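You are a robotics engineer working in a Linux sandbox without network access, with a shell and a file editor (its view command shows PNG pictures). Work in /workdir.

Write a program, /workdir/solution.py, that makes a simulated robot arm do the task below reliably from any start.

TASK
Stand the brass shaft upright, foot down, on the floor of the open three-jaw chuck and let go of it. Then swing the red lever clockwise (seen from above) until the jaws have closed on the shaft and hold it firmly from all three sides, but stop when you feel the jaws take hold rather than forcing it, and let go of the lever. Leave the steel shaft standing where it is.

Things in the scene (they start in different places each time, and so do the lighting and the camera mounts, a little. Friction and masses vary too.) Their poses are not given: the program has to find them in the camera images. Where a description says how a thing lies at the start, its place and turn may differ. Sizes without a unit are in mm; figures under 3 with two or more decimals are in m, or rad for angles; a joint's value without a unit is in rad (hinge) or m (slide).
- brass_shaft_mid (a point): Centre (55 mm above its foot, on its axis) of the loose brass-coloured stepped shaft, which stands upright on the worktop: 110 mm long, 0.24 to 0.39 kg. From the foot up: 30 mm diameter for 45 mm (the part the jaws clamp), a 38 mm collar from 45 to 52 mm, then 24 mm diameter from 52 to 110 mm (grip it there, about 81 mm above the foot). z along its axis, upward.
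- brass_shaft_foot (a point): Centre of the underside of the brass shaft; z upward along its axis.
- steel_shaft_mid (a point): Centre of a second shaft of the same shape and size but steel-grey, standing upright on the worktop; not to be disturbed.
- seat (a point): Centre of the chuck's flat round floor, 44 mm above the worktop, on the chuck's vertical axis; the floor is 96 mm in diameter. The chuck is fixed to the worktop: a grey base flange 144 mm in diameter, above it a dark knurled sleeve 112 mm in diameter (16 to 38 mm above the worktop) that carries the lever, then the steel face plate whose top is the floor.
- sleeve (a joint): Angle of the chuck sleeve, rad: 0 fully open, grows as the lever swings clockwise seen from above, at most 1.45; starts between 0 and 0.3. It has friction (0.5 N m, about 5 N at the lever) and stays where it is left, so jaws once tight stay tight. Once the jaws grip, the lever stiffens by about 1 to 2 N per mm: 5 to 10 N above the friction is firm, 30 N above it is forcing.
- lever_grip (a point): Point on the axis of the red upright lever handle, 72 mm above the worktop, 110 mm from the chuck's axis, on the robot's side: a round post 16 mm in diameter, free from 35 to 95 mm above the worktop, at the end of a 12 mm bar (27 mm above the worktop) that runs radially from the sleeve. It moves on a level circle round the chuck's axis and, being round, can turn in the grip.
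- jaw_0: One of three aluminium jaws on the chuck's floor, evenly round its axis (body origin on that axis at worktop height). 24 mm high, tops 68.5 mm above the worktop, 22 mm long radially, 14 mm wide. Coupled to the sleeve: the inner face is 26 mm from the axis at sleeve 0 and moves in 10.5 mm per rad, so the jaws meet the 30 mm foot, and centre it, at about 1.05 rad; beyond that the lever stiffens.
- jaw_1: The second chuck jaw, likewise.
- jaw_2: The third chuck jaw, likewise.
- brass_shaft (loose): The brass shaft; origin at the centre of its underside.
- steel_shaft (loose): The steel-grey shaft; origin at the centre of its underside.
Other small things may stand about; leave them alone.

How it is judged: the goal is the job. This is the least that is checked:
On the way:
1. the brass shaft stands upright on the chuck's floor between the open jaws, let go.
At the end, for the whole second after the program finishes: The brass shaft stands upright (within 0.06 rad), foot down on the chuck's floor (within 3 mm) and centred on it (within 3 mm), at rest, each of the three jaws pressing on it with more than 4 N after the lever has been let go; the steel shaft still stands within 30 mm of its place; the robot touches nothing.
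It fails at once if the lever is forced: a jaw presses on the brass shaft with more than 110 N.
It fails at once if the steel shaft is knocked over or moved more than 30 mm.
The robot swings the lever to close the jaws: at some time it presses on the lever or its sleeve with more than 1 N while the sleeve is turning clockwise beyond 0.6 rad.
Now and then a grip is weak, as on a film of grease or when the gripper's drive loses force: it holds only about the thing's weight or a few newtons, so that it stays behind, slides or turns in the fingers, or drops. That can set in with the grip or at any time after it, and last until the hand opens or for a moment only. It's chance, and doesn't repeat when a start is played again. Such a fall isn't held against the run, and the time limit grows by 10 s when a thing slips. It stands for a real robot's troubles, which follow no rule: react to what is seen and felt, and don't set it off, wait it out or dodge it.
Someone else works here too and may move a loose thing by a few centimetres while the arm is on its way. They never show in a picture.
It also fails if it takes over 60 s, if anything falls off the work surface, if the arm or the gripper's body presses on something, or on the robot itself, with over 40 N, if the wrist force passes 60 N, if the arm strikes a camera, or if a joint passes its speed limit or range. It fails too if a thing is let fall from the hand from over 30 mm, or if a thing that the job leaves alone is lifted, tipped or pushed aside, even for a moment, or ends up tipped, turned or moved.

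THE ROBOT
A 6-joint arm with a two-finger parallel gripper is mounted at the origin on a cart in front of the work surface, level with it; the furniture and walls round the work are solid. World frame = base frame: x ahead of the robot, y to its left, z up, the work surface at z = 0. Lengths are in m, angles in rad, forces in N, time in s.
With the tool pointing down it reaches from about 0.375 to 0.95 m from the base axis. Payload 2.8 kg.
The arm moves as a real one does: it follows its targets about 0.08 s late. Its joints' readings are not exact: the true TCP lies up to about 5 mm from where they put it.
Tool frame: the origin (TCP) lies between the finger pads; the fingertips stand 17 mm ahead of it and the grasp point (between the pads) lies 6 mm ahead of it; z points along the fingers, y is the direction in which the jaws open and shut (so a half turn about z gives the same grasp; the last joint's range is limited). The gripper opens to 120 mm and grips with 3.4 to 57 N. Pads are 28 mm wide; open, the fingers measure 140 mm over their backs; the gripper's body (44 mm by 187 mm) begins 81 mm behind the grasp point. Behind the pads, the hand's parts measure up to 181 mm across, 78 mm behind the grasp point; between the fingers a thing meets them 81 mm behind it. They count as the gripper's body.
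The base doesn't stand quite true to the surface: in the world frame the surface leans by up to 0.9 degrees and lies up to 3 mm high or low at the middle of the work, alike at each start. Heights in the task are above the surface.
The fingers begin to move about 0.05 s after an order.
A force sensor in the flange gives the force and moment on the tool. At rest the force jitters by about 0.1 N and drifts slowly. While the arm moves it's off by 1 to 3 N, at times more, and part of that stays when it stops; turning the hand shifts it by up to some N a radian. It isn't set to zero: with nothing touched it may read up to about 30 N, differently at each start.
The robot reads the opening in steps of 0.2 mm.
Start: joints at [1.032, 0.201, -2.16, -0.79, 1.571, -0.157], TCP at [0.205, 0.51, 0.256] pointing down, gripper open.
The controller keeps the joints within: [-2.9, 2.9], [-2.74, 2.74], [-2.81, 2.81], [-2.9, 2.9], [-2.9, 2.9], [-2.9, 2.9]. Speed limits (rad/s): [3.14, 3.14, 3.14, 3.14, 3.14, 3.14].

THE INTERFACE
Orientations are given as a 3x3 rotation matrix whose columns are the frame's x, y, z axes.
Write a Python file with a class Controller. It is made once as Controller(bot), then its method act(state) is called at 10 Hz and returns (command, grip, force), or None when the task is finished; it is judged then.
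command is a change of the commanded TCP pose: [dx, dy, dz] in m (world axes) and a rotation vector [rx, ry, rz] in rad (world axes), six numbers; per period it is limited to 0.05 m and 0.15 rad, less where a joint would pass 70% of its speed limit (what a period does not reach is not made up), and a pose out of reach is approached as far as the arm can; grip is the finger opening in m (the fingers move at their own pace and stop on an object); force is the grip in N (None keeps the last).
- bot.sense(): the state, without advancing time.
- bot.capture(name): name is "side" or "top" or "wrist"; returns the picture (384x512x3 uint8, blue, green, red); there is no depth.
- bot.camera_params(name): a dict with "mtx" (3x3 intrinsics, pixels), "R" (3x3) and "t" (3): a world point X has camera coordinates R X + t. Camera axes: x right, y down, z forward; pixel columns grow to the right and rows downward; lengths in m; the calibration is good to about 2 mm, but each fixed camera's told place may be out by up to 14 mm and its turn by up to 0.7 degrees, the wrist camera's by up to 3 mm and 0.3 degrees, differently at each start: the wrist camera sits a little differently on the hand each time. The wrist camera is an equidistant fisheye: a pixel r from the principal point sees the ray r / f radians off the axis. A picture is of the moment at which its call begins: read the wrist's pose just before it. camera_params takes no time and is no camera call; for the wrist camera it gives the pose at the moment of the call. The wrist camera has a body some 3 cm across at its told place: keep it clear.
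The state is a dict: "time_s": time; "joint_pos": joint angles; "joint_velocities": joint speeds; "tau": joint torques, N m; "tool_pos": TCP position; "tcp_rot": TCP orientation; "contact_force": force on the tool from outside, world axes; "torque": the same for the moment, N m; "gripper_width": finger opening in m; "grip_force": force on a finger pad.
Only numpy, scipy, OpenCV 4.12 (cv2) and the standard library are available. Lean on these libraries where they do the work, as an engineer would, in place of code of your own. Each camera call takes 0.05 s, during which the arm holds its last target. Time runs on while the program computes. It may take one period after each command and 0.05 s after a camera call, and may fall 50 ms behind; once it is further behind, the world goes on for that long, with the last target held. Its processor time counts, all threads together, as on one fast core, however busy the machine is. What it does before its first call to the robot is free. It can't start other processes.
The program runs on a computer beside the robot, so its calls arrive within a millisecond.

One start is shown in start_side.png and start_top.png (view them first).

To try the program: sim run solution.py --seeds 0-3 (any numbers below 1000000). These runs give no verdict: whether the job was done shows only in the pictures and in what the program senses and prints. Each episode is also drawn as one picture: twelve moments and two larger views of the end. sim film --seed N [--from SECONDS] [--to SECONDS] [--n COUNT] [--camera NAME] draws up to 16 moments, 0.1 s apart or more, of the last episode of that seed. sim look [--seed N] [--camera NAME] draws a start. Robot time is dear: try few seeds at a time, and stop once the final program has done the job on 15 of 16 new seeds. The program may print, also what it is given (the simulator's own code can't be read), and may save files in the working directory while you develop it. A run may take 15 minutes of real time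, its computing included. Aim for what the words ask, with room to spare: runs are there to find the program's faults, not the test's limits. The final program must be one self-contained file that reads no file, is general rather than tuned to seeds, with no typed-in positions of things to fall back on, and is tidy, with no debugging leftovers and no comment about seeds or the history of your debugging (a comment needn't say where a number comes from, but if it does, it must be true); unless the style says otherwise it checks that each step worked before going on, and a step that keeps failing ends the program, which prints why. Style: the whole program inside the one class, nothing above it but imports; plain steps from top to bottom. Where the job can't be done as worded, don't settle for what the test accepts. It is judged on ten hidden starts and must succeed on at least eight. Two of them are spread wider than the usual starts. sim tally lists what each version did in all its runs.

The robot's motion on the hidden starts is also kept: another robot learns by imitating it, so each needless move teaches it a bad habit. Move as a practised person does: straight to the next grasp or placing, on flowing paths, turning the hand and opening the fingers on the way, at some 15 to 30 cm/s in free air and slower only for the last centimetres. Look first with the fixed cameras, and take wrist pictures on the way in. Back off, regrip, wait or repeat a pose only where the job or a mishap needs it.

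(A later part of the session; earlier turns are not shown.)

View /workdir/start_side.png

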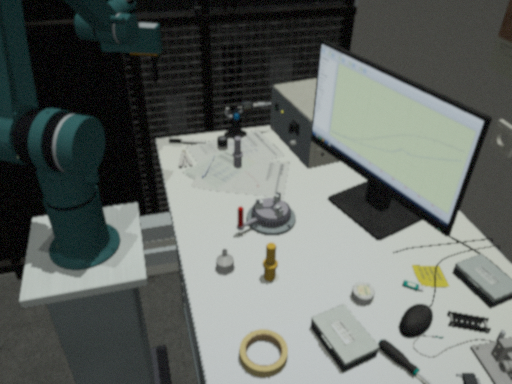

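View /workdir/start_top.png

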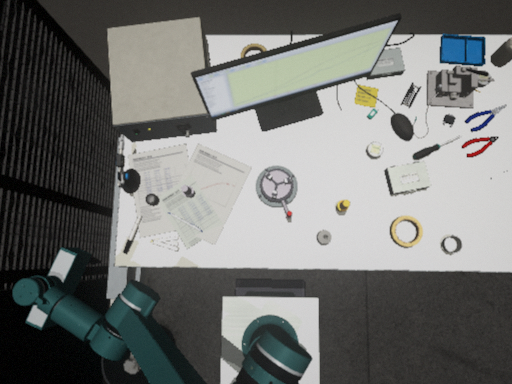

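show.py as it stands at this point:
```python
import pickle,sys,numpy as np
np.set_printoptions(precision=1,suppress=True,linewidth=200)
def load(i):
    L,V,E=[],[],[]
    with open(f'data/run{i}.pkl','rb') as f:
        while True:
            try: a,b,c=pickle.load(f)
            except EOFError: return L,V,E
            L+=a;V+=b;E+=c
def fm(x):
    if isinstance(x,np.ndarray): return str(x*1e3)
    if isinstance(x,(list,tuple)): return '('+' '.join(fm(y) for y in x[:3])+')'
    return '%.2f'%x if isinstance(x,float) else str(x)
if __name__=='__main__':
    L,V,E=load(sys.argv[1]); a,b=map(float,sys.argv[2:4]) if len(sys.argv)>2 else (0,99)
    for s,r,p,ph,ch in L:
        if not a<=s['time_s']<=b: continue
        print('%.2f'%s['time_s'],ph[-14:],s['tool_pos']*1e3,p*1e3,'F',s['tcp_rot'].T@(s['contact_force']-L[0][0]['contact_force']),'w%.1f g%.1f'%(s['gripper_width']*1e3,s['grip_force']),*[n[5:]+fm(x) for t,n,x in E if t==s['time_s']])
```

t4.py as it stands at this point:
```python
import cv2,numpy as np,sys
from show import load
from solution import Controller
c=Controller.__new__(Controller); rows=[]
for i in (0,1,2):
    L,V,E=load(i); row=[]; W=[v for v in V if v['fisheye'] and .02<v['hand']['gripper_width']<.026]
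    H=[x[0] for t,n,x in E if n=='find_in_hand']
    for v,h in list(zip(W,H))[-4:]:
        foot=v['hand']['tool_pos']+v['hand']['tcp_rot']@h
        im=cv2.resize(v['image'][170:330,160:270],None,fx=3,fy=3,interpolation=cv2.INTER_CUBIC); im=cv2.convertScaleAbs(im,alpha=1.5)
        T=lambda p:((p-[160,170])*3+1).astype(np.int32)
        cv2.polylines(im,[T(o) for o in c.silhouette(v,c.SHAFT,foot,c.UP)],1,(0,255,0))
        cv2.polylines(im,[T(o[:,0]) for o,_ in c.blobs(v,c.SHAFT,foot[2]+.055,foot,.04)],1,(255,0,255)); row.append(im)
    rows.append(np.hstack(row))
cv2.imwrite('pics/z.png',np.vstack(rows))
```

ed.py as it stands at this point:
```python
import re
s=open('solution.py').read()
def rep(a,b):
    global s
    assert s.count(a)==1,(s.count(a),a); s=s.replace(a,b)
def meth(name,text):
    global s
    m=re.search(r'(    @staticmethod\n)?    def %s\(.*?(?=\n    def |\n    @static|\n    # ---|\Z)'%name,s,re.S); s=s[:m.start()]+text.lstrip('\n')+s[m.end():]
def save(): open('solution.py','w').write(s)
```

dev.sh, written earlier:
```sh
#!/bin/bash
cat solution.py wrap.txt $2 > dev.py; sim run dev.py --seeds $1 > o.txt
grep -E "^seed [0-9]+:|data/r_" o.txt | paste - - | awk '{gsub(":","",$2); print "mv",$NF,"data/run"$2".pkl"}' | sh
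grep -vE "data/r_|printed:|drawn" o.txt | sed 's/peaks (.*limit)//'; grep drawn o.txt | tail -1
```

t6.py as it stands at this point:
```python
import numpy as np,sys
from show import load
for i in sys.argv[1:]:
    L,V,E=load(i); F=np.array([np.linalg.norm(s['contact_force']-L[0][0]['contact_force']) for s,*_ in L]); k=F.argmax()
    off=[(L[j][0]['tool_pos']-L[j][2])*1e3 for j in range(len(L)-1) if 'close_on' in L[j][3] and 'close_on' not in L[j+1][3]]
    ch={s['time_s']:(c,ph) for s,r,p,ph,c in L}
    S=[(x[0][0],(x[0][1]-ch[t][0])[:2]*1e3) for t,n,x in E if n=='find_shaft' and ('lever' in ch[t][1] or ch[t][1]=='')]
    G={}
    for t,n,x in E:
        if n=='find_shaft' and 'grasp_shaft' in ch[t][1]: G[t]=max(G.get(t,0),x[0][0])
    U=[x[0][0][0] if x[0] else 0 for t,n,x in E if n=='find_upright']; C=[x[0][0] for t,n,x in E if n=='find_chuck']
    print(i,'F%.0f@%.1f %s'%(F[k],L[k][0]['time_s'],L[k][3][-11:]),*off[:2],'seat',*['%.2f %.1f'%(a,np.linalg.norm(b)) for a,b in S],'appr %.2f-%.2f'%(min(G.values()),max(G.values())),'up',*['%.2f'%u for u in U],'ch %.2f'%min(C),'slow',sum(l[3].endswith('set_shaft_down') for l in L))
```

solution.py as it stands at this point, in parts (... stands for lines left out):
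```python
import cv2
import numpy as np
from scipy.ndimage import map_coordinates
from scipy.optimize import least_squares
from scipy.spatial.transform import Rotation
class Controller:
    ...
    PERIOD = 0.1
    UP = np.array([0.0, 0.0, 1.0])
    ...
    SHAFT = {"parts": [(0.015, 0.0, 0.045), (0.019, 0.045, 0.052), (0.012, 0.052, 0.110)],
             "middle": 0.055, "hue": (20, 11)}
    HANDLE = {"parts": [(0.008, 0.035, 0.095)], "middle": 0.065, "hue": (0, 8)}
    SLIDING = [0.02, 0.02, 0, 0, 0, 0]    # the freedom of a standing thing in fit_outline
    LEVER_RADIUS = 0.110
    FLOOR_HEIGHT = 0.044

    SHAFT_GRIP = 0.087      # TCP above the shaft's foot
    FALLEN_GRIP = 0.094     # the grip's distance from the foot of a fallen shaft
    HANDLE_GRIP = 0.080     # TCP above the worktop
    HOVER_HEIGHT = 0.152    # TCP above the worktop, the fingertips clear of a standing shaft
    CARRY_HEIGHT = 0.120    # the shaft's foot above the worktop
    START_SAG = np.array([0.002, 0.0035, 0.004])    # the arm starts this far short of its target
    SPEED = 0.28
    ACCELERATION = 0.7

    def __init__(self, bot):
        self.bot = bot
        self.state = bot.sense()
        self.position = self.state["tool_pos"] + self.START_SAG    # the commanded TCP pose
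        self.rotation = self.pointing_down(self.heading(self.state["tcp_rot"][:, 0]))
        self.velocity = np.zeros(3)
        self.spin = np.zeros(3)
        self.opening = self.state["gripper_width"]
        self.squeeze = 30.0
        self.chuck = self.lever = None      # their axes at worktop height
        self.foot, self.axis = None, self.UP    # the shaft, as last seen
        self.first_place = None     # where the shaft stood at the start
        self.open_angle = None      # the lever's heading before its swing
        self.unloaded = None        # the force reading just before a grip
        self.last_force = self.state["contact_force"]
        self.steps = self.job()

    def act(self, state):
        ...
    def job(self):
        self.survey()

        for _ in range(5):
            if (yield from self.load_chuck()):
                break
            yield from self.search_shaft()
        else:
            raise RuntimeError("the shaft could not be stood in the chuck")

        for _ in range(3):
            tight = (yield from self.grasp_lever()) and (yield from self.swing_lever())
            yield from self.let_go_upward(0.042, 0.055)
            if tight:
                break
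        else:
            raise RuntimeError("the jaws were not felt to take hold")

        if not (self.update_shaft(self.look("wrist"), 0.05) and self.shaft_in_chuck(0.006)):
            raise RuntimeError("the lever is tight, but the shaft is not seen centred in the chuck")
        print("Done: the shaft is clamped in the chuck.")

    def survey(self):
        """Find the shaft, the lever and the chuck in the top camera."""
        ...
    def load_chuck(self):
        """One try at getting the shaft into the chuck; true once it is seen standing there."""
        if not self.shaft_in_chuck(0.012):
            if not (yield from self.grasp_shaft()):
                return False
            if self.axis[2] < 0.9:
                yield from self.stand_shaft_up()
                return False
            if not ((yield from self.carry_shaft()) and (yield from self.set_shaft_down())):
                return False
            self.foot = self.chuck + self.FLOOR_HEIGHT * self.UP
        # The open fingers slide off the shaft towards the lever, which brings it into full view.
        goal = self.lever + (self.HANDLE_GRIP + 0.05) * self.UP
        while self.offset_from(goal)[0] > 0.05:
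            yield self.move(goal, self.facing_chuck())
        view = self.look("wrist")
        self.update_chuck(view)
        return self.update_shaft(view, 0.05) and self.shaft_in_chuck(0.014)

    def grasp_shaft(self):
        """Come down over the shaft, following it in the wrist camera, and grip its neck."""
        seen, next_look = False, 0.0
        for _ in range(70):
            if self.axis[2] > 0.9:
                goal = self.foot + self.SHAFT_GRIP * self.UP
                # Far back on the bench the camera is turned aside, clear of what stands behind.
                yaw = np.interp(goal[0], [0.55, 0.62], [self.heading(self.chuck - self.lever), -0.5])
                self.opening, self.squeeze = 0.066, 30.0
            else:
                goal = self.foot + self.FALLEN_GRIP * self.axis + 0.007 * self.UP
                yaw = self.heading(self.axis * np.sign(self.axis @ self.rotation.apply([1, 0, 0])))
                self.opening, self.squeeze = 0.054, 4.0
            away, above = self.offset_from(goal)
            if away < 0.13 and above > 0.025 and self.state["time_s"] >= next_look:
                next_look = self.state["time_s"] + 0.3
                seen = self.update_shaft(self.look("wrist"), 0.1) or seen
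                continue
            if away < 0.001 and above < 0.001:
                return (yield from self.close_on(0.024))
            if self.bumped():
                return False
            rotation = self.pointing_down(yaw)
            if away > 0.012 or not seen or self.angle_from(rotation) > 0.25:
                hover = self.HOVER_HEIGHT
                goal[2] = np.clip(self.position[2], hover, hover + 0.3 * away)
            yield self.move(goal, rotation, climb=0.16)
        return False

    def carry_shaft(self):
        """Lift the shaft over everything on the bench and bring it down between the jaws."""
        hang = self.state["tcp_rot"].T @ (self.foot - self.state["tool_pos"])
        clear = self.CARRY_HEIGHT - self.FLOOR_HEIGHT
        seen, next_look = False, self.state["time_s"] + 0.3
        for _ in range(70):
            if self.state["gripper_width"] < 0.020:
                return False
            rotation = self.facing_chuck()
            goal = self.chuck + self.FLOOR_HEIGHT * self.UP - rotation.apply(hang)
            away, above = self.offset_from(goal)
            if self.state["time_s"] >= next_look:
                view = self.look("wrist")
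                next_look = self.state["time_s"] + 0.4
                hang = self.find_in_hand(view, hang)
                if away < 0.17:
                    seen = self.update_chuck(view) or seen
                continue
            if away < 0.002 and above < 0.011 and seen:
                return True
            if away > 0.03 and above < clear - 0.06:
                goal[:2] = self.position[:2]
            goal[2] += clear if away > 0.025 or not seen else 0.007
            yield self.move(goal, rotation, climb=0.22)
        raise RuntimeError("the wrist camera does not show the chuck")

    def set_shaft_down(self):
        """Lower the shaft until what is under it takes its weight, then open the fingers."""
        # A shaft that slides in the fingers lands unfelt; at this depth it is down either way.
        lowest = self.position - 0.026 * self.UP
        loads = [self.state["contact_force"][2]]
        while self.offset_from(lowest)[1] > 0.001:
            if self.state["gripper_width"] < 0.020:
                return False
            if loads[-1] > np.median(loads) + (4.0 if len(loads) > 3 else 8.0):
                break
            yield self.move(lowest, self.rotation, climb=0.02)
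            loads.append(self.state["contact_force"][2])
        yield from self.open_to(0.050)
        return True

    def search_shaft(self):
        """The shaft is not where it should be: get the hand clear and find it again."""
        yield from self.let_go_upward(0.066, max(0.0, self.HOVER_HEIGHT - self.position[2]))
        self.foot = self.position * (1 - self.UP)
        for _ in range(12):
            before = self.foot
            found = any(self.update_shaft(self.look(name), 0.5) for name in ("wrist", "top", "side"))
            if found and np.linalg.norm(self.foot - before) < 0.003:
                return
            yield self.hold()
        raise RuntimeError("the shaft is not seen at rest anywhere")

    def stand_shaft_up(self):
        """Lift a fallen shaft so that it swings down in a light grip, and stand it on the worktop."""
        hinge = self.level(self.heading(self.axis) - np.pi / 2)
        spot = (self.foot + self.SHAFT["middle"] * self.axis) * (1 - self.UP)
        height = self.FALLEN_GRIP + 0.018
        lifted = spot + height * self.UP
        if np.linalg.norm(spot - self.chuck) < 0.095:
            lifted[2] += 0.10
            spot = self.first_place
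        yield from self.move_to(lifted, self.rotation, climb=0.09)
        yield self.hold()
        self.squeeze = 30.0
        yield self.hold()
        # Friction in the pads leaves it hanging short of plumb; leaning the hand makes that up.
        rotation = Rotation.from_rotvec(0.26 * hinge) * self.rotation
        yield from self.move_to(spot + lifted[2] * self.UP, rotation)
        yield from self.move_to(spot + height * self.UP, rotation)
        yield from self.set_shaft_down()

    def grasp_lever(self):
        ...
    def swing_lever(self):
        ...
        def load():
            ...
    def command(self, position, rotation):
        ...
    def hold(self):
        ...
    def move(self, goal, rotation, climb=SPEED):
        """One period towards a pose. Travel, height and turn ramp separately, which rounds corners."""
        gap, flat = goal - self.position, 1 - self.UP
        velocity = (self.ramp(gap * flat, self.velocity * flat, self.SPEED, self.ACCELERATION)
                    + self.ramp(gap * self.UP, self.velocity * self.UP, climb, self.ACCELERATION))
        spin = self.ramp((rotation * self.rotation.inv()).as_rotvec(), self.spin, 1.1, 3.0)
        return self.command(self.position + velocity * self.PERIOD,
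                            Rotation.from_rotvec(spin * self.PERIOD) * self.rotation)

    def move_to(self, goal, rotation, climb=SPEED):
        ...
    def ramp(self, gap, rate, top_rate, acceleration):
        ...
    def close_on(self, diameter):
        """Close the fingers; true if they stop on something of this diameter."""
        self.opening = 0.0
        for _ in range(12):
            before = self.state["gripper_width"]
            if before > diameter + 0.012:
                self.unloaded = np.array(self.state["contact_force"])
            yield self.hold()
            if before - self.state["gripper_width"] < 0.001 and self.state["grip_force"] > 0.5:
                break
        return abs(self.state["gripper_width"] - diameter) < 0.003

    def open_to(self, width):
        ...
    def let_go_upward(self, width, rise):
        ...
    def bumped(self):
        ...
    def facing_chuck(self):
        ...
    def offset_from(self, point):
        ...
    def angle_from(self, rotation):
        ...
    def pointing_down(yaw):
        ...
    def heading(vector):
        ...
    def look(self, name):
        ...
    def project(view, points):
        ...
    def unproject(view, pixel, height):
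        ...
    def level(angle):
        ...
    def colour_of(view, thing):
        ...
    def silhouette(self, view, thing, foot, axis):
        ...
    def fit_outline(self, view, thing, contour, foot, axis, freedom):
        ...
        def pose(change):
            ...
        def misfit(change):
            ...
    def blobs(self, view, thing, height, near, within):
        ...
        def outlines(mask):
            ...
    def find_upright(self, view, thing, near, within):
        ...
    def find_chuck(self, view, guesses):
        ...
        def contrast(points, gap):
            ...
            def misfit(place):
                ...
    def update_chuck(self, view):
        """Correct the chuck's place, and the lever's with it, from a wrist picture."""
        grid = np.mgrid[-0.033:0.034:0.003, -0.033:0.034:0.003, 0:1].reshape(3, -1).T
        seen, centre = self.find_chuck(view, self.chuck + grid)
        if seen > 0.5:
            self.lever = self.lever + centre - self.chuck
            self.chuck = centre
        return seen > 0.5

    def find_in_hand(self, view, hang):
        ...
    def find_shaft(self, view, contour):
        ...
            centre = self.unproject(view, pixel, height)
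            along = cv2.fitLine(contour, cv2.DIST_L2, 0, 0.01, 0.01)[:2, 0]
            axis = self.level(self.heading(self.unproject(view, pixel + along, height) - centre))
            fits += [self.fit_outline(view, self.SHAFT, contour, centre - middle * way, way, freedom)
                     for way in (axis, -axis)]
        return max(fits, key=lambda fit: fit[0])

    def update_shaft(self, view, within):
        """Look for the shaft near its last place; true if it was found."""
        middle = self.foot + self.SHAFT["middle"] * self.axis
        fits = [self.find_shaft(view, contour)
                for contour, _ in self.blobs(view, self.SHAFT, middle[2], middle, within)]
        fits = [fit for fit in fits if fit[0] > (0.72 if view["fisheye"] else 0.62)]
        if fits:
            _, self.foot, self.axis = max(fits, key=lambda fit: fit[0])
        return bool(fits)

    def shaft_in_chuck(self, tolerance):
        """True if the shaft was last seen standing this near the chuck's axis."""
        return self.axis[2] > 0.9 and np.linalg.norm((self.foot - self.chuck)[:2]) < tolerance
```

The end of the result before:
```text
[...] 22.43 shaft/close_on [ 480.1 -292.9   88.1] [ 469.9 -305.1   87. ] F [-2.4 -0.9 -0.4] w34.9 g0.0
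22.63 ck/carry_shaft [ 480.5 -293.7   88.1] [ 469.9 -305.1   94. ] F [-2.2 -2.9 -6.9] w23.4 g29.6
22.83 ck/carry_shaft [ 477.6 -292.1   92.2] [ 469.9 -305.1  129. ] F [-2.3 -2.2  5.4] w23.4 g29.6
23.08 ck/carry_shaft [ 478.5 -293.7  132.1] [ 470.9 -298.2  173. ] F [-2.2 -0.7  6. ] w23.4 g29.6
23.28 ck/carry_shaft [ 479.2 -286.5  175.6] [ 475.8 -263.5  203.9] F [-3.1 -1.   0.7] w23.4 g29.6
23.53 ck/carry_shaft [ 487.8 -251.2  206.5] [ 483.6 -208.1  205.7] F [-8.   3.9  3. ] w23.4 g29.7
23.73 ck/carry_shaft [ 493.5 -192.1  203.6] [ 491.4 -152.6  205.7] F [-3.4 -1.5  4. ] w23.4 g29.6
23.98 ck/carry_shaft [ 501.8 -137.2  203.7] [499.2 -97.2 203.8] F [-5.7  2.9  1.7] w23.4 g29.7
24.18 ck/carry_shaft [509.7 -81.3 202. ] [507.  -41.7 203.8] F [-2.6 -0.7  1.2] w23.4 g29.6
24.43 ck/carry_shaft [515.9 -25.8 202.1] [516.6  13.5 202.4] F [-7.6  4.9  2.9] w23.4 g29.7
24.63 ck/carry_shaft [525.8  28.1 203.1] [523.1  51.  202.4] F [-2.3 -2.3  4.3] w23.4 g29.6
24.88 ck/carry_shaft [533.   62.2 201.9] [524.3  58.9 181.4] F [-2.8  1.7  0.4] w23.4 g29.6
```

```bash
cd /workdir; cat > t4.py <<'E'
import cv2,numpy as np,sys
from show import load
from solution import Controller
c=Controller.__new__(Controller); rows=[]
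for i in sys.argv[1:]:
    L,V,E=load(i); row=[]; W=[v for v in V if v['fisheye'] and .06<v['hand']['gripper_width']][:4]; W=(W+W)[:4]; c.chuck=L[0][4]
    foot=[p for s,r,p,ph,_ in L if 'close_on' in ph][0]*[1,1,0]
    print(i,['%.2f'%x[0][0] for t,n,x in E if n=='find_chuck'])
    for v in W:
        o=np.clip(c.project(v,foot+[0,0,.06]).astype(int)-60,0,260+np.array([128,0]))
        im=cv2.resize(v['image'][o[1]:o[1]+120,o[0]:o[0]+120],None,fx=3,fy=3,interpolation=cv2.INTER_CUBIC)
        T=lambda p:((p-o)*3+1).astype(np.int32)
        for k,_ in c.blobs(v,c.SHAFT,.055,foot,.06):
            q,f,a=c.find_shaft(v,k); print('  %.2f'%q,(f-foot)*1e3)
            cv2.polylines(im,[T(x) for x in c.silhouette(v,c.SHAFT,f,a)],1,(0,255,0)); cv2.polylines(im,[T(k[:,0])],1,(255,0,255))
        row.append(im)
    rows.append(np.hstack(row))
cv2.imwrite('pics/z.png',np.vstack(rows))
E
python3 t4.py 19 15 11
```

View /workdir/pics/z.png

```text
19 ['0.93', '0.51', '0.54', '0.70', '0.42']
  0.77 [-2.4 -0.1 -0. ]
  0.75 [ 0.  0. -0.]
  0.58 [-1.3 -1.6 -0. ]
  0.77 [-2.4 -0.1 -0. ]
15 ['0.88', '0.53', '0.50', '0.76', '0.51']
  0.77 [-2.3 -1.8 -0. ]
  0.74 [ 0.3 -1.5 -0. ]
  0.83 [ 0.  0. -0.]
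  0.77 [-2.3 -1.8 -0. ]
11 ['0.95', '0.65', '0.62', '0.68', '0.46']
  0.77 [-1.5 -1.  -0. ]
  0.76 [ 0.2 -1.2 -0. ]
  0.83 [ 0.  0. -0.]
  0.77 [-1.5 -1.  -0. ]
```

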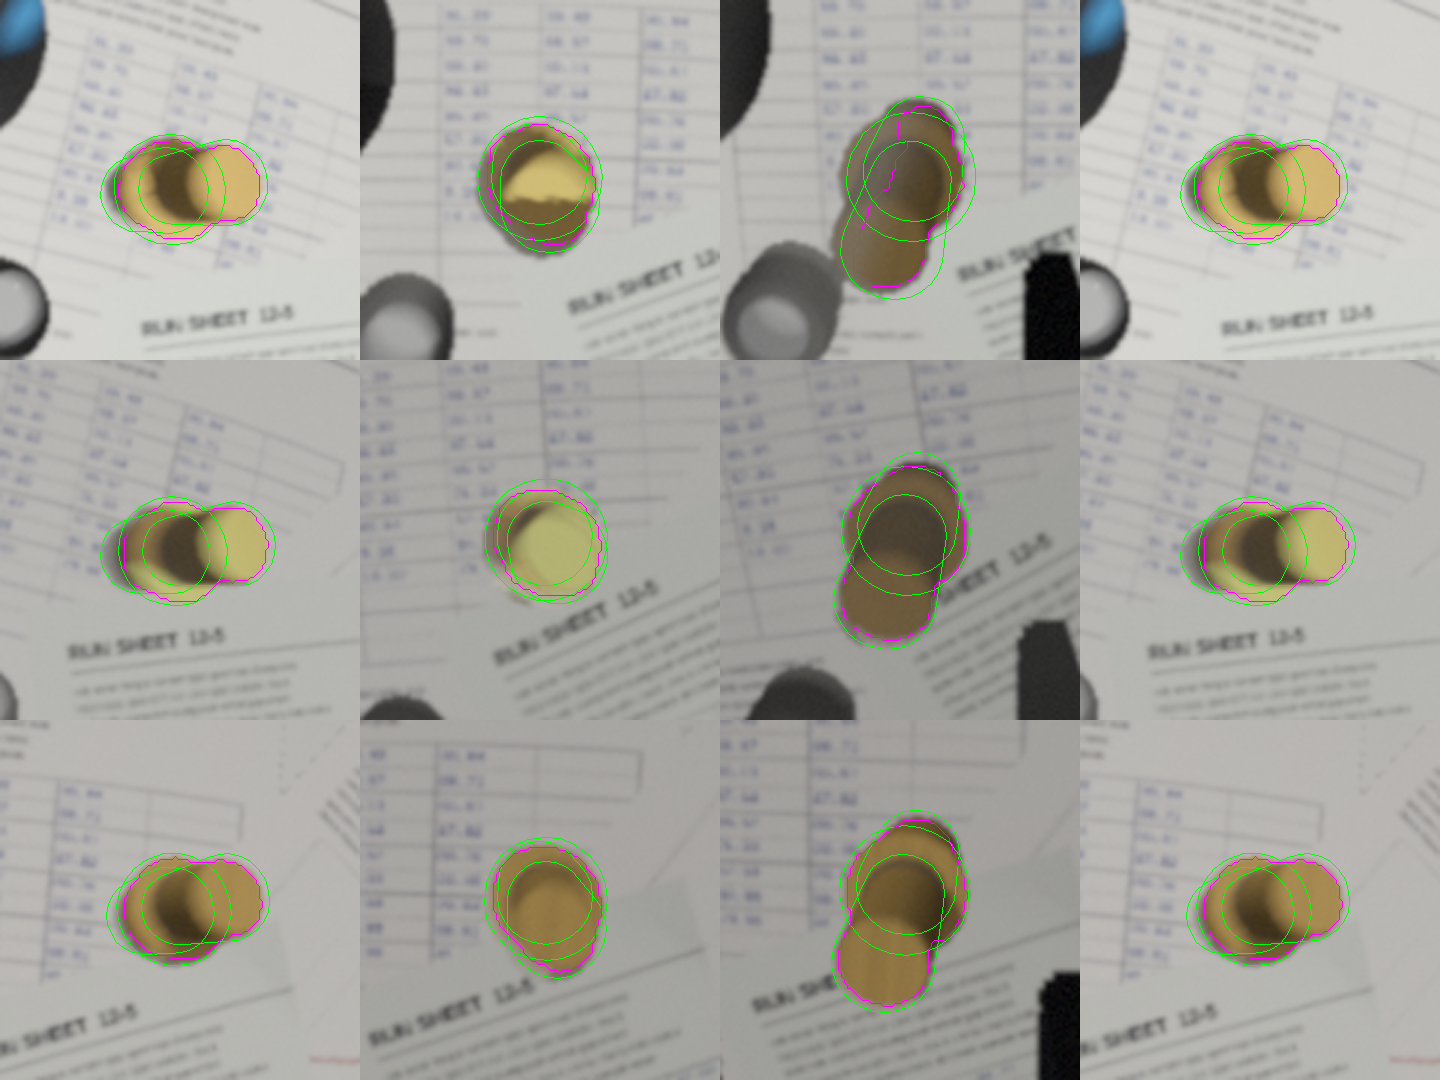

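```bash
cd /workdir; cat > t7.py <<'E'
import cv2,numpy as np,sys
from show import load
from solution import Controller
c=Controller.__new__(Controller); rng=np.random.default_rng(0); bad=[]; ims=[]
g=np.mgrid[-0.033:0.034:0.003, -0.033:0.034:0.003, 0:1].reshape(3, -1).T
for i in range(6,23):
    L,V,E=load(i); ch=L[-1][4]; o=[]
    for v in V:
        h=v['hand']
        if v['fisheye'] and .02<h['gripper_width']<.026 and np.linalg.norm((h['tool_pos']-ch)[:2])<.2:
            q,p=c.find_chuck(v,L[0][4]+g); o.append('%.2f %s'%(q,(p-ch)*1e3))
            if q<.56 and len(ims)<6:
                im=v['image'].copy(); sp=c.level(np.linspace(0,6.28,40))
                for x in c.project(v,np.vstack([p+.048*sp+[0,0,.044],p+.072*sp+[0,0,.01]])): cv2.circle(im,tuple(np.round(x).astype(int)),0,(0,255,0))
                ims.append(im)
            for k in range(3):
                q,p=c.find_chuck(v,ch+g+.05*c.level(np.array(rng.uniform(0,6.3))))
                if np.linalg.norm((p-ch)[:2])>.006: bad.append(q)
    print(i,(L[0][4]-ch)*1e3,*o)
print(len(bad),['%.2f'%b for b in sorted(bad)[-8:]])
ims=(ims*6)[:6]; cv2.imwrite('pics/z.png',np.vstack([np.hstack(ims[:3]),np.hstack(ims[3:])]))
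E
OMP_NUM_THREADS=1 python3 t7.py
```

View /workdir/pics/z.png

```text
6 [ 4.4 -2.8 -2.7] 0.84 [-1.  -1.5 -0.6] 0.90 [-0.7 -0.5 -0.3] 0.81 [-0.3 -0.  -0.1]
7 [8.5 2.1 1. ] 0.74 [-0.7  2.3 -1.2] 0.74 [-0.7  0.5 -0.2] 0.71 [-0.4 -0.2  0.4]
8 [ 6.8 -5.8  0.8] 0.62 [-0.4 -1.2  1.3] 0.71 [ 0.  -0.6 -0. ] 0.74 [0. 0. 0.]
9 [18.   6.4 -0.1] 0.80 [ 0.1 -2.7  0.1] 0.71 [ 0.4 -1.6  0.2] 0.71 [ 0.1 -0.  -0. ]
10 [5.6 3.5 1.6] 0.56 [ 0.9  1.3 -1.1] 0.91 [ 0.2  0.6 -0.8] 0.80 [0.  0.  0.1]
11 [-8.   2.8  2.2] 0.65 [ 0.6 -4.5  0.4] 0.61 [ 0.6 -2.4 -0.2] 0.70 [ 0. -0. -0.]
12 [ 4.   9.3 -1.8] 0.71 [ 1.2  2.2 -0.4] 0.86 [ 0.1  1.  -0.3] 0.72 [-0.3  0.3 -0.2]
13 [17.3 11.3 -0.2] 0.75 [ 0.2  1.  -0.2] 0.74 [-0.  -0.  -0.2] 0.66 [-0.1 -0.2  0.2]
14 [ 4.5 16.6 -1.5] 0.68 [-1.  -0.8 -0.9] 0.69 [-0.6  0.  -0.1] 0.72 [-0.3 -0.1 -0.1]
15 [ 6.5  5.2 -2.4] 0.53 [ 1.  -5.1 -2.1] 0.49 [ 0.7 -2.3 -0.5] 0.78 [ 1.2  0.3 -2.4]
16 [-2.1 -9.9 -1. ] 0.79 [ 0.1  0.8 -0.1] 0.80 [-0.5  0.  -0.5]
17 [-12.1   8.8  -2.3] 0.86 [-1.3 -2.2 -0.5] 0.89 [-0.9 -0.9 -0.2] 0.79 [-0.4 -0.1 -0.6]
18 [15.8 12.4 -1.5] 0.56 [ 0.9 -0.8  0.8] 0.66 [ 0.7 -2.5 -0.6] 0.68 [ 0.9 -1.5 -0.2] 0.71 [ 1.2  0.6 -0.9]
19 [15.7 17.1  1.6] 0.49 [-0.9 -1.4  1.3] 0.70 [0.1 0.  0. ]
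20 [  1.7 -11.4  -1.3] 0.60 [-0.9 -1.8 -1.5] 0.71 [-0.9 -0.7 -0.6] 0.69 [-0.6 -0.1 -0.2]
21 [16.7 12.9 -0.2] 0.72 [-1.2 -2.1 -1.6] 0.69 [-0.4 -0.6 -0.1] 0.72 [-0.3 -0.2  0.2]
22 [ 0.1 -4.4  0.5] 0.70 [-1.  -2.8 -2.9] 0.74 [-0.6 -0.8 -1.3] 0.70 [-0.3 -0.3 -0.9]
117 ['0.26', '0.28', '0.28', '0.29', '0.29', '0.29', '0.33', '0.36']
```

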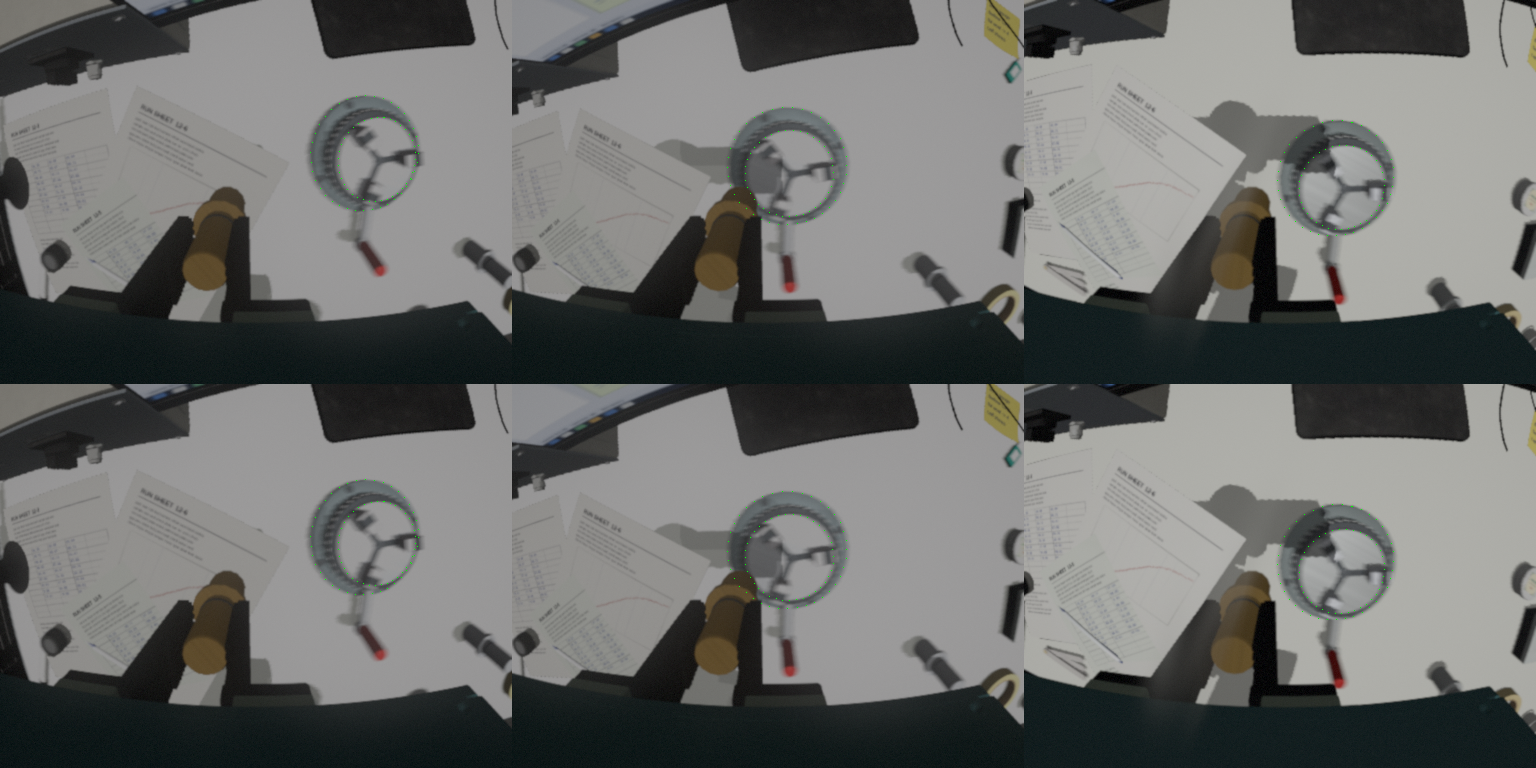

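```bash
cd /workdir; python3 - <<'E'
from ed import *
import ed
rep('''        if seen > 0.5:
            self.lever = self.lever + centre - self.chuck
            self.chuck = centre
        return seen > 0.5
''','''        if seen < 0.45:
            return False
        self.lever, self.chuck = self.lever + centre - self.chuck, centre
        return True
''')
meth('find_shaft','''
    def find_standing(self, view, contour):
        """Readings of a blob as the shaft on its foot, in the chuck or on the worktop."""
        middle, fits = self.SHAFT["middle"], []
        for floor, nearest, farthest in ((self.chuck[2] + self.FLOOR_HEIGHT, 0, 0.05), (0, 0.07, 1)):
            foot = self.unproject(view, contour[:, 0].mean(axis=0), floor + middle) - middle * self.UP
            if nearest <= np.linalg.norm((foot - self.chuck)[:2]) < farthest:
                fits.append(self.fit_outline(view, self.SHAFT, contour, foot, self.UP, self.SLIDING))
        return fits

    def find_fallen(self, view, contour):
        """Readings of a blob as the shaft lying one way round or the other."""
        pixel = contour[:, 0].mean(axis=0)
        # On the chuck it may lie at any height and slant; elsewhere it lies level on its collar.
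        on_chuck = np.linalg.norm((self.unproject(view, pixel, 0.05) - self.chuck)[:2]) < 0.1
        height = 0.05 if on_chuck else 0.019
        freedom = [0.02, 0.02, 0.02 * on_chuck, 0.3, 0.3, 0.3 * on_chuck]
        centre = self.unproject(view, pixel, height)
        along = cv2.fitLine(contour, cv2.DIST_L2, 0, 0.01, 0.01)[:2, 0]
        axis = self.level(self.heading(self.unproject(view, pixel + along, height) - centre))
        return [self.fit_outline(view, self.SHAFT, contour, centre - self.SHAFT["middle"] * way,
                                 way, freedom) for way in (axis, -axis)]
''')
meth('update_shaft','''
    def update_shaft(self, view, within):
        """Look for the shaft near its last place; true if it was found."""
        middle, fits = self.foot + self.SHAFT["middle"] * self.axis, []
        for contour, _ in self.blobs(view, self.SHAFT, middle[2], middle, within):
            fits += self.find_standing(view, contour)
            if self.may_have_fallen:
                fits += self.find_fallen(view, contour)
        fits = [fit for fit in fits if fit[0] > (0.68 if self.may_have_fallen else 0.55)]
        if fits:
            _, self.foot, self.axis = max(fits, key=lambda fit: fit[0])
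        return bool(fits)
''')
rep("        self.first_place = None ","        self.may_have_fallen = False\n        self.first_place = None ")
meth('search_shaft','''
    def search_shaft(self):
        """The shaft is not where it should be: get the hand clear and find it again."""
        self.may_have_fallen = True
        yield from self.let_go_upward(0.066, max(0.0, 0.2 - self.position[2]))
        yield from self.open_to(0.11)
        # A mishap may have kept the arm from its target; plan on from where it really is.
        if np.linalg.norm(self.state["tool_pos"] - self.position) > 0.005:
            self.position = np.array(self.state["tool_pos"])
            self.rotation = Rotation.from_matrix(self.state["tcp_rot"])
        self.foot = self.position * (1 - self.UP)
        for _ in range(12):
            before = self.foot
            found = any(self.update_shaft(self.look(name), 0.35) for name in ("wrist", "top", "side"))
            if found and np.linalg.norm(self.foot - before) < 0.003:
                return
            yield self.hold()
        raise RuntimeError("the shaft is not seen at rest anywhere")
''')
rep('''                yaw = self.heading(self.axis * np.sign(self.axis @ self.rotation.apply([1, 0, 0])))
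''','''                # Of the two ways round, the more outward one keeps the last joint in range.
                outward = self.level(self.heading(goal)) + 0.4 * self.rotation.apply([1, 0, 0])
                yaw = self.heading(self.axis * np.sign(self.axis @ outward))
''')
rep("0.26 * hinge","0.17 * hinge")
rep('''                hover = self.HOVER_HEIGHT
''','''                hover = max(self.HOVER_HEIGHT, goal[2] + 0.06)
''')
rep('''            if self.state["gripper_width"] < 0.020:
                return False
            rotation''','''            if self.state["gripper_width"] < 0.020:
                return False
            rotation''')
rep('''        return self.command(self.position + velocity * self.PERIOD,
                            Rotation.from_rotvec(spin * self.PERIOD) * self.rotation)
''','''        position = self.position + velocity * self.PERIOD
        # The path bends round the zone near the base that the arm cannot reach.
        nearest = min(self.INNER_REACH, np.linalg.norm(goal[:2]), np.linalg.norm(self.position[:2]))
        position[:2] *= max(1.0, nearest / np.linalg.norm(position[:2]))
        return self.command(position, Rotation.from_rotvec(spin * self.PERIOD) * self.rotation)
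''')
rep("    SPEED = 0.28","    INNER_REACH = 0.38\n    SPEED = 0.28")
rep('''true if they stop on something of this diameter."""''','''true if they press properly on something of this diameter."""''')
rep('''        return abs(self.state["gripper_width"] - diameter) < 0.003
''','''        return False
''')
rep('''            if before - self.state["gripper_width"] < 0.001 and self.state["grip_force"] > 0.5:
                break
''','''            width = self.state["gripper_width"]
            if before - width < 0.001 and self.state["grip_force"] > 0.5 * self.squeeze:
                return abs(width - diameter) < 0.003
''')
rep("        self.opening = 0.0\n        for _ in range(12)","        self.opening = 0.0\n        for _ in range(8)")
rep("self.shaft_in_chuck(0.006)","self.shaft_in_chuck(0.008)")
rep("not seen centred in","not seen standing in")
save()
E
sed -i "s/'find_shaft' and/'find_standing' and x[0] and/; s/x\[0\]\[0\],(x\[0\]\[1\]/x[0][0][0],(x[0][0][1]/; s/G.get(t,0),x\[0\]\[0\]/G.get(t,0),x[0][0][0]/" t6.py
sed 's/if r is not None and .carry_shaft. in ph:/if r is not None and "carry_shaft" in ph and self.offset_from(self.chuck)[0]<.012:/; s/8<=self.n<=9/self.n<=2/' i_drop.txt > i_over.txt
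./dev.sh 1 i_drop.txt; ./dev.sh 10-12 i_drop.txt; ./dev.sh 13-16 i_over.txt
```

```text
seed 1: ran (25.77 s, 0.27 s of it while the program computed)
  : {'wrist_N': 25.51, 'joint_speed': 0.51}
    The jaws hold: 7.2 N above the lever's friction.
    Done: the shaft is clamped in the chuck.
1 run
seed 1 drawn, picture: /workdir/pics/film_61_1.png
seed 10: ran (17.64 s, 0.34 s of it while the program computed)
  : {'wrist_N': 16.85, 'joint_speed': 0.5}
    The jaws hold: 7.7 N above the lever's friction.
    Done: the shaft is clamped in the chuck.
seed 11: ran (23.15 s)
  : {'wrist_N': 21.33, 'joint_speed': 0.49}
    The jaws hold: 8.8 N above the lever's friction.
    Done: the shaft is clamped in the chuck.
seed 12: stopped at 8.83 s: the force at the wrist passed 60 N (8.83 s)
  : {'wrist_N': 64.77, 'joint_speed': 0.4}
3 run
seed 12 drawn, picture: /workdir/pics/film_64_12.png
seed 13: ran (31.31 s, 0.06 s of it while the program computed)
  : {'wrist_N': 23.2, 'joint_speed': 0.52}; upsets: ['brass_shaft was moved 32 mm at 2.7 s']
    The jaws hold: 7.4 N above the lever's friction.
    Done: the shaft is clamped in the chuck.
seed 14: ran (12.82 s, 0.62 s of it while the program computed)
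  : {'wrist_N': 44.53, 'joint_speed': 0.49}
    Stopped: the fingers do not open.
seed 15: ran (24.72 s, 0.33 s of it while the program computed)
  : {'wrist_N': 13.83, 'joint_speed': 0.5}
    The jaws hold: 7.4 N above the lever's friction.
    Done: the shaft is clamped in the chuck.
seed 16: ran (13.46 s, 0.16 s of it while the program computed)
  : {'wrist_N': 42.93, 'joint_speed': 0.25}; upsets: ['brass_shaft was moved 20 mm at 2.8 s']
    Stopped: the fingers do not open.
4 run
seed 16 drawn, picture: /workdir/pics/film_68_16.png
```

```bash
cd /workdir; ls data/r_* 2>/dev/null; python3 show.py 12 7.5 9 | cut -c1-240; python3 show.py 14 9.8 11.8 | cut -c1-240; python3 show.py 16 10.5 12.4| cut -c1-240; python3 -c "
import cv2,numpy as np
cv2.imwrite('pics/z.png',np.vstack([cv2.imread('pics/'+f)[450:] for f in('film_64_12.png','film_68_14.png','film_68_16.png')]))"
```

View /workdir/pics/z.png

```text
7.55 ck/grasp_shaft [462.8 -60.5 152.4] [460.8 -62.4 152. ] F [ 0.5 -3.1  0.2] w53.9 g0.0
7.65 ck/grasp_shaft [462.8 -60.4 152.4] [460.8 -62.4 152. ] F [-1.  -1.6 -0.7] w53.9 g0.0
7.75 ck/grasp_shaft [462.8 -60.5 152.4] [461.1 -62.4 152. ] F [-1.2 -2.3 -0.5] w53.9 g0.0 standing(((0.37 [ 476.5 -112.4   -0. ] [   0.    0. 1000.])) 0.02) fallen(((0.74 [452.5 -49.5  19. ] [ 253.9 -967.2    0. ]) (0.89 [ 478.8 -154.7   19
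7.90 ck/grasp_shaft [462.8 -60.5 152.4] [461.1 -62.4 145. ] F [-0.4 -2.3 -0.1] w53.9 g0.0
8.00 ck/grasp_shaft [464.2 -60.7 151.6] [461.1 -62.4 131. ] F [-1.2 -2.5 -1.3] w53.9 g0.0
8.10 ck/grasp_shaft [466.  -61.2 144. ] [461.3 -62.3 115. ] F [-2.1 -1.9 -1.7] w53.9 g0.0 standing(((0.37 [ 468.9 -106.9   -0. ] [   0.    0. 1000.])) 0.02) fallen(((0.74 [464.8 -47.3  19. ] [ 119.7 -992.8    0. ]) (0.89 [ 479.1 -154.6   19
8.25 ck/grasp_shaft [465.7 -60.9 128.2] [461.3 -62.3  99. ] F [-1.6 -4.5 -3. ] w53.9 g0.0
8.35 ck/grasp_shaft [465.5 -61.  112.2] [461.3 -62.3  83. ] F [-2.6 -2.4  0.4] w53.9 g0.0
8.45 ck/grasp_shaft [466.2 -62.8  96.7] [461.5 -61.6  67. ] F [ 2.7 -2.8 -4.6] w53.9 g2.4 standing(((0.39 [ 465.2 -107.7   -0. ] [   0.    0. 1000.])) 0.02) fallen(((0.92 [ 479. -154.   19.] [-186.1  982.5    0. ]) (0.74 [465.2 -46.7  19. ]
8.60 ck/grasp_shaft [464.7 -61.9  79.3] [461.5 -61.6  51. ] F [ 2.3 -0.8 -6.4] w53.9 g1.9
8.70 ck/grasp_shaft [463.3 -61.8  63.4] [461.5 -61.6  35.5] F [ 2.9 -2.1 -5.1] w53.9 g2.3
8.80 upward/open_to [468.  -61.2  53.5] [461.5 -61.6  30.4] F [ -8.4  17.5 -61.4] w44.2 g31.3
9.82 shaft/close_on [ 636.7 -318.7   43.3] [ 624.2 -309.7   26.1] F [  0.4   8.1 -30.3] w48.3 g15.6
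9.92 shaft/close_on [ 637.1 -319.    43.3] [ 624.2 -309.7   26.1] F [ -0.5   6.6 -29.5] w46.6 g15.2
10.02 upward/open_to [ 637.1 -319.1   43.3] [ 624.2 -309.7   26.1] F [  0.1   7.  -29.1] w46.6 g15.0
10.12 upward/open_to [ 636.2 -318.    43.2] [ 624.2 -309.7   26.1] F [ -2.4 -11.  -43.9] w50.0 g21.6
10.22 upward/open_to [ 636.5 -318.3   43.2] [ 624.2 -309.7   26.1] F [ -1.9  -9.  -42.9] w49.3 g21.2
10.32 upward/open_to [ 636.6 -318.2   43.2] [ 624.2 -309.7   26.1] F [ -1.7  -8.6 -43. ] w49.3 g21.5
10.42 upward/open_to [ 636.6 -318.2   43.2] [ 624.2 -309.7   26.1] F [ -2.8  -8.3 -43.4] w49.3 g21.6
10.52 upward/open_to [ 636.6 -318.3   43.2] [ 624.2 -309.7   26.1] F [ -2.7  -8.4 -43.4] w49.3 g21.5
10.62 upward/open_to [ 636.6 -318.3   43.2] [ 624.2 -309.7   26.1] F [ -2.5  -8.4 -43.3] w49.0 g21.5
10.72 upward/open_to [ 636.6 -318.3   43.2] [ 624.2 -309.7   26.1] F [ -2.2  -8.6 -43.3] w49.3 g21.5
10.82 upward/open_to [ 636.6 -318.2   43.2] [ 624.2 -309.7   26.1] F [ -2.5  -8.8 -43.2] w49.3 g21.5
10.92 upward/open_to [ 636.6 -318.3   43.2] [ 624.2 -309.7   26.1] F [ -2.2  -8.7 -43.6] w49.3 g21.5
11.02 upward/open_to [ 636.6 -318.2   43.2] [ 624.2 -309.7   26.1] F [ -2.2  -8.7 -43.4] w49.3 g21.5
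11.12 upward/open_to [ 636.6 -318.2   43.2] [ 624.2 -309.7   26.1] F [ -2.3  -8.7 -43.4] w49.3 g21.5
11.22 upward/open_to [ 636.6 -318.2   43.2] [ 624.2 -309.7   26.1] F [ -2.3  -8.9 -43.4] w49.3 g21.5
11.32 upward/open_to [ 636.6 -318.2   43.2] [ 624.2 -309.7   26.1] F [ -2.2  -8.9 -43.3] w49.3 g21.5
11.42 upward/open_to [ 636.6 -318.2   43.2] [ 624.2 -309.7   26.1] F [ -2.4  -8.9 -43.3] w49.3 g21.5
11.52  [ 636.6 -318.2   43.2] [ 624.2 -309.7   26.1] F [ -2.4  -8.8 -43.3] w49.3 g21.5
10.56 shaft/close_on [470.   74.6  30.1] [464.9  80.8  26.1] F [-11.4   6.2 -18.7] w36.1 g8.2
10.66 upward/open_to [470.1  74.5  30.1] [464.9  80.8  26.1] F [-10.9   7.6 -19.3] w35.9 g7.9
10.76 upward/open_to [467.9  76.4  30. ] [464.9  80.8  26.1] F [-17.1 -11.  -39.7] w42.2 g20.0
10.86 upward/open_to [468.7  75.8  30. ] [464.9  80.8  26.1] F [-17.4  -8.6 -36.6] w40.3 g17.9
10.96 upward/open_to [468.7  75.8  30. ] [464.9  80.8  26.1] F [-17.8  -8.5 -37.6] w40.0 g18.3
11.06 upward/open_to [468.4  76.   30. ] [464.9  80.8  26.1] F [-18.4  -9.1 -37.2] w41.0 g18.8
11.16 upward/open_to [468.2  76.2  30. ] [464.9  80.8  26.1] F [-18.1  -9.9 -37.5] w41.5 g19.0
11.26 upward/open_to [468.3  76.1  30. ] [464.9  80.8  26.1] F [-17.9  -9.8 -37.7] w41.2 g18.9
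11.36 upward/open_to [468.4  76.1  30. ] [464.9  80.8  26.1] F [-17.5  -9.3 -36.8] w41.0 g18.8
11.46 upward/open_to [468.4  76.   30. ] [464.9  80.8  26.1] F [-17.6  -9.  -36.9] w41.0 g18.7
11.56 upward/open_to [468.4  76.   30. ] [464.9  80.8  26.1] F [-17.8  -9.1 -37.3] w41.0 g18.7
11.66 upward/open_to [468.4  76.1  30. ] [464.9  80.8  26.1] F [-17.7  -9.3 -37.3] w41.0 g18.8
11.76 upward/open_to [468.3  76.1  30. ] [464.9  80.8  26.1] F [-17.8  -9.4 -37.4] w41.0 g18.8
11.86 upward/open_to [468.4  76.1  30. ] [464.9  80.8  26.1] F [-17.9  -9.  -37.3] w41.0 g18.8
11.96 upward/open_to [468.4  76.   30. ] [464.9  80.8  26.1] F [-17.9  -9.1 -37. ] w41.0 g18.8
12.06 upward/open_to [468.4  76.   30. ] [464.9  80.8  26.1] F [-17.8  -9.5 -37.3] w41.0 g18.8
12.16  [468.4  76.   30. ] [464.9  80.8  26.1] F [-17.9  -9.3 -37.2] w41.0 g18.8
```

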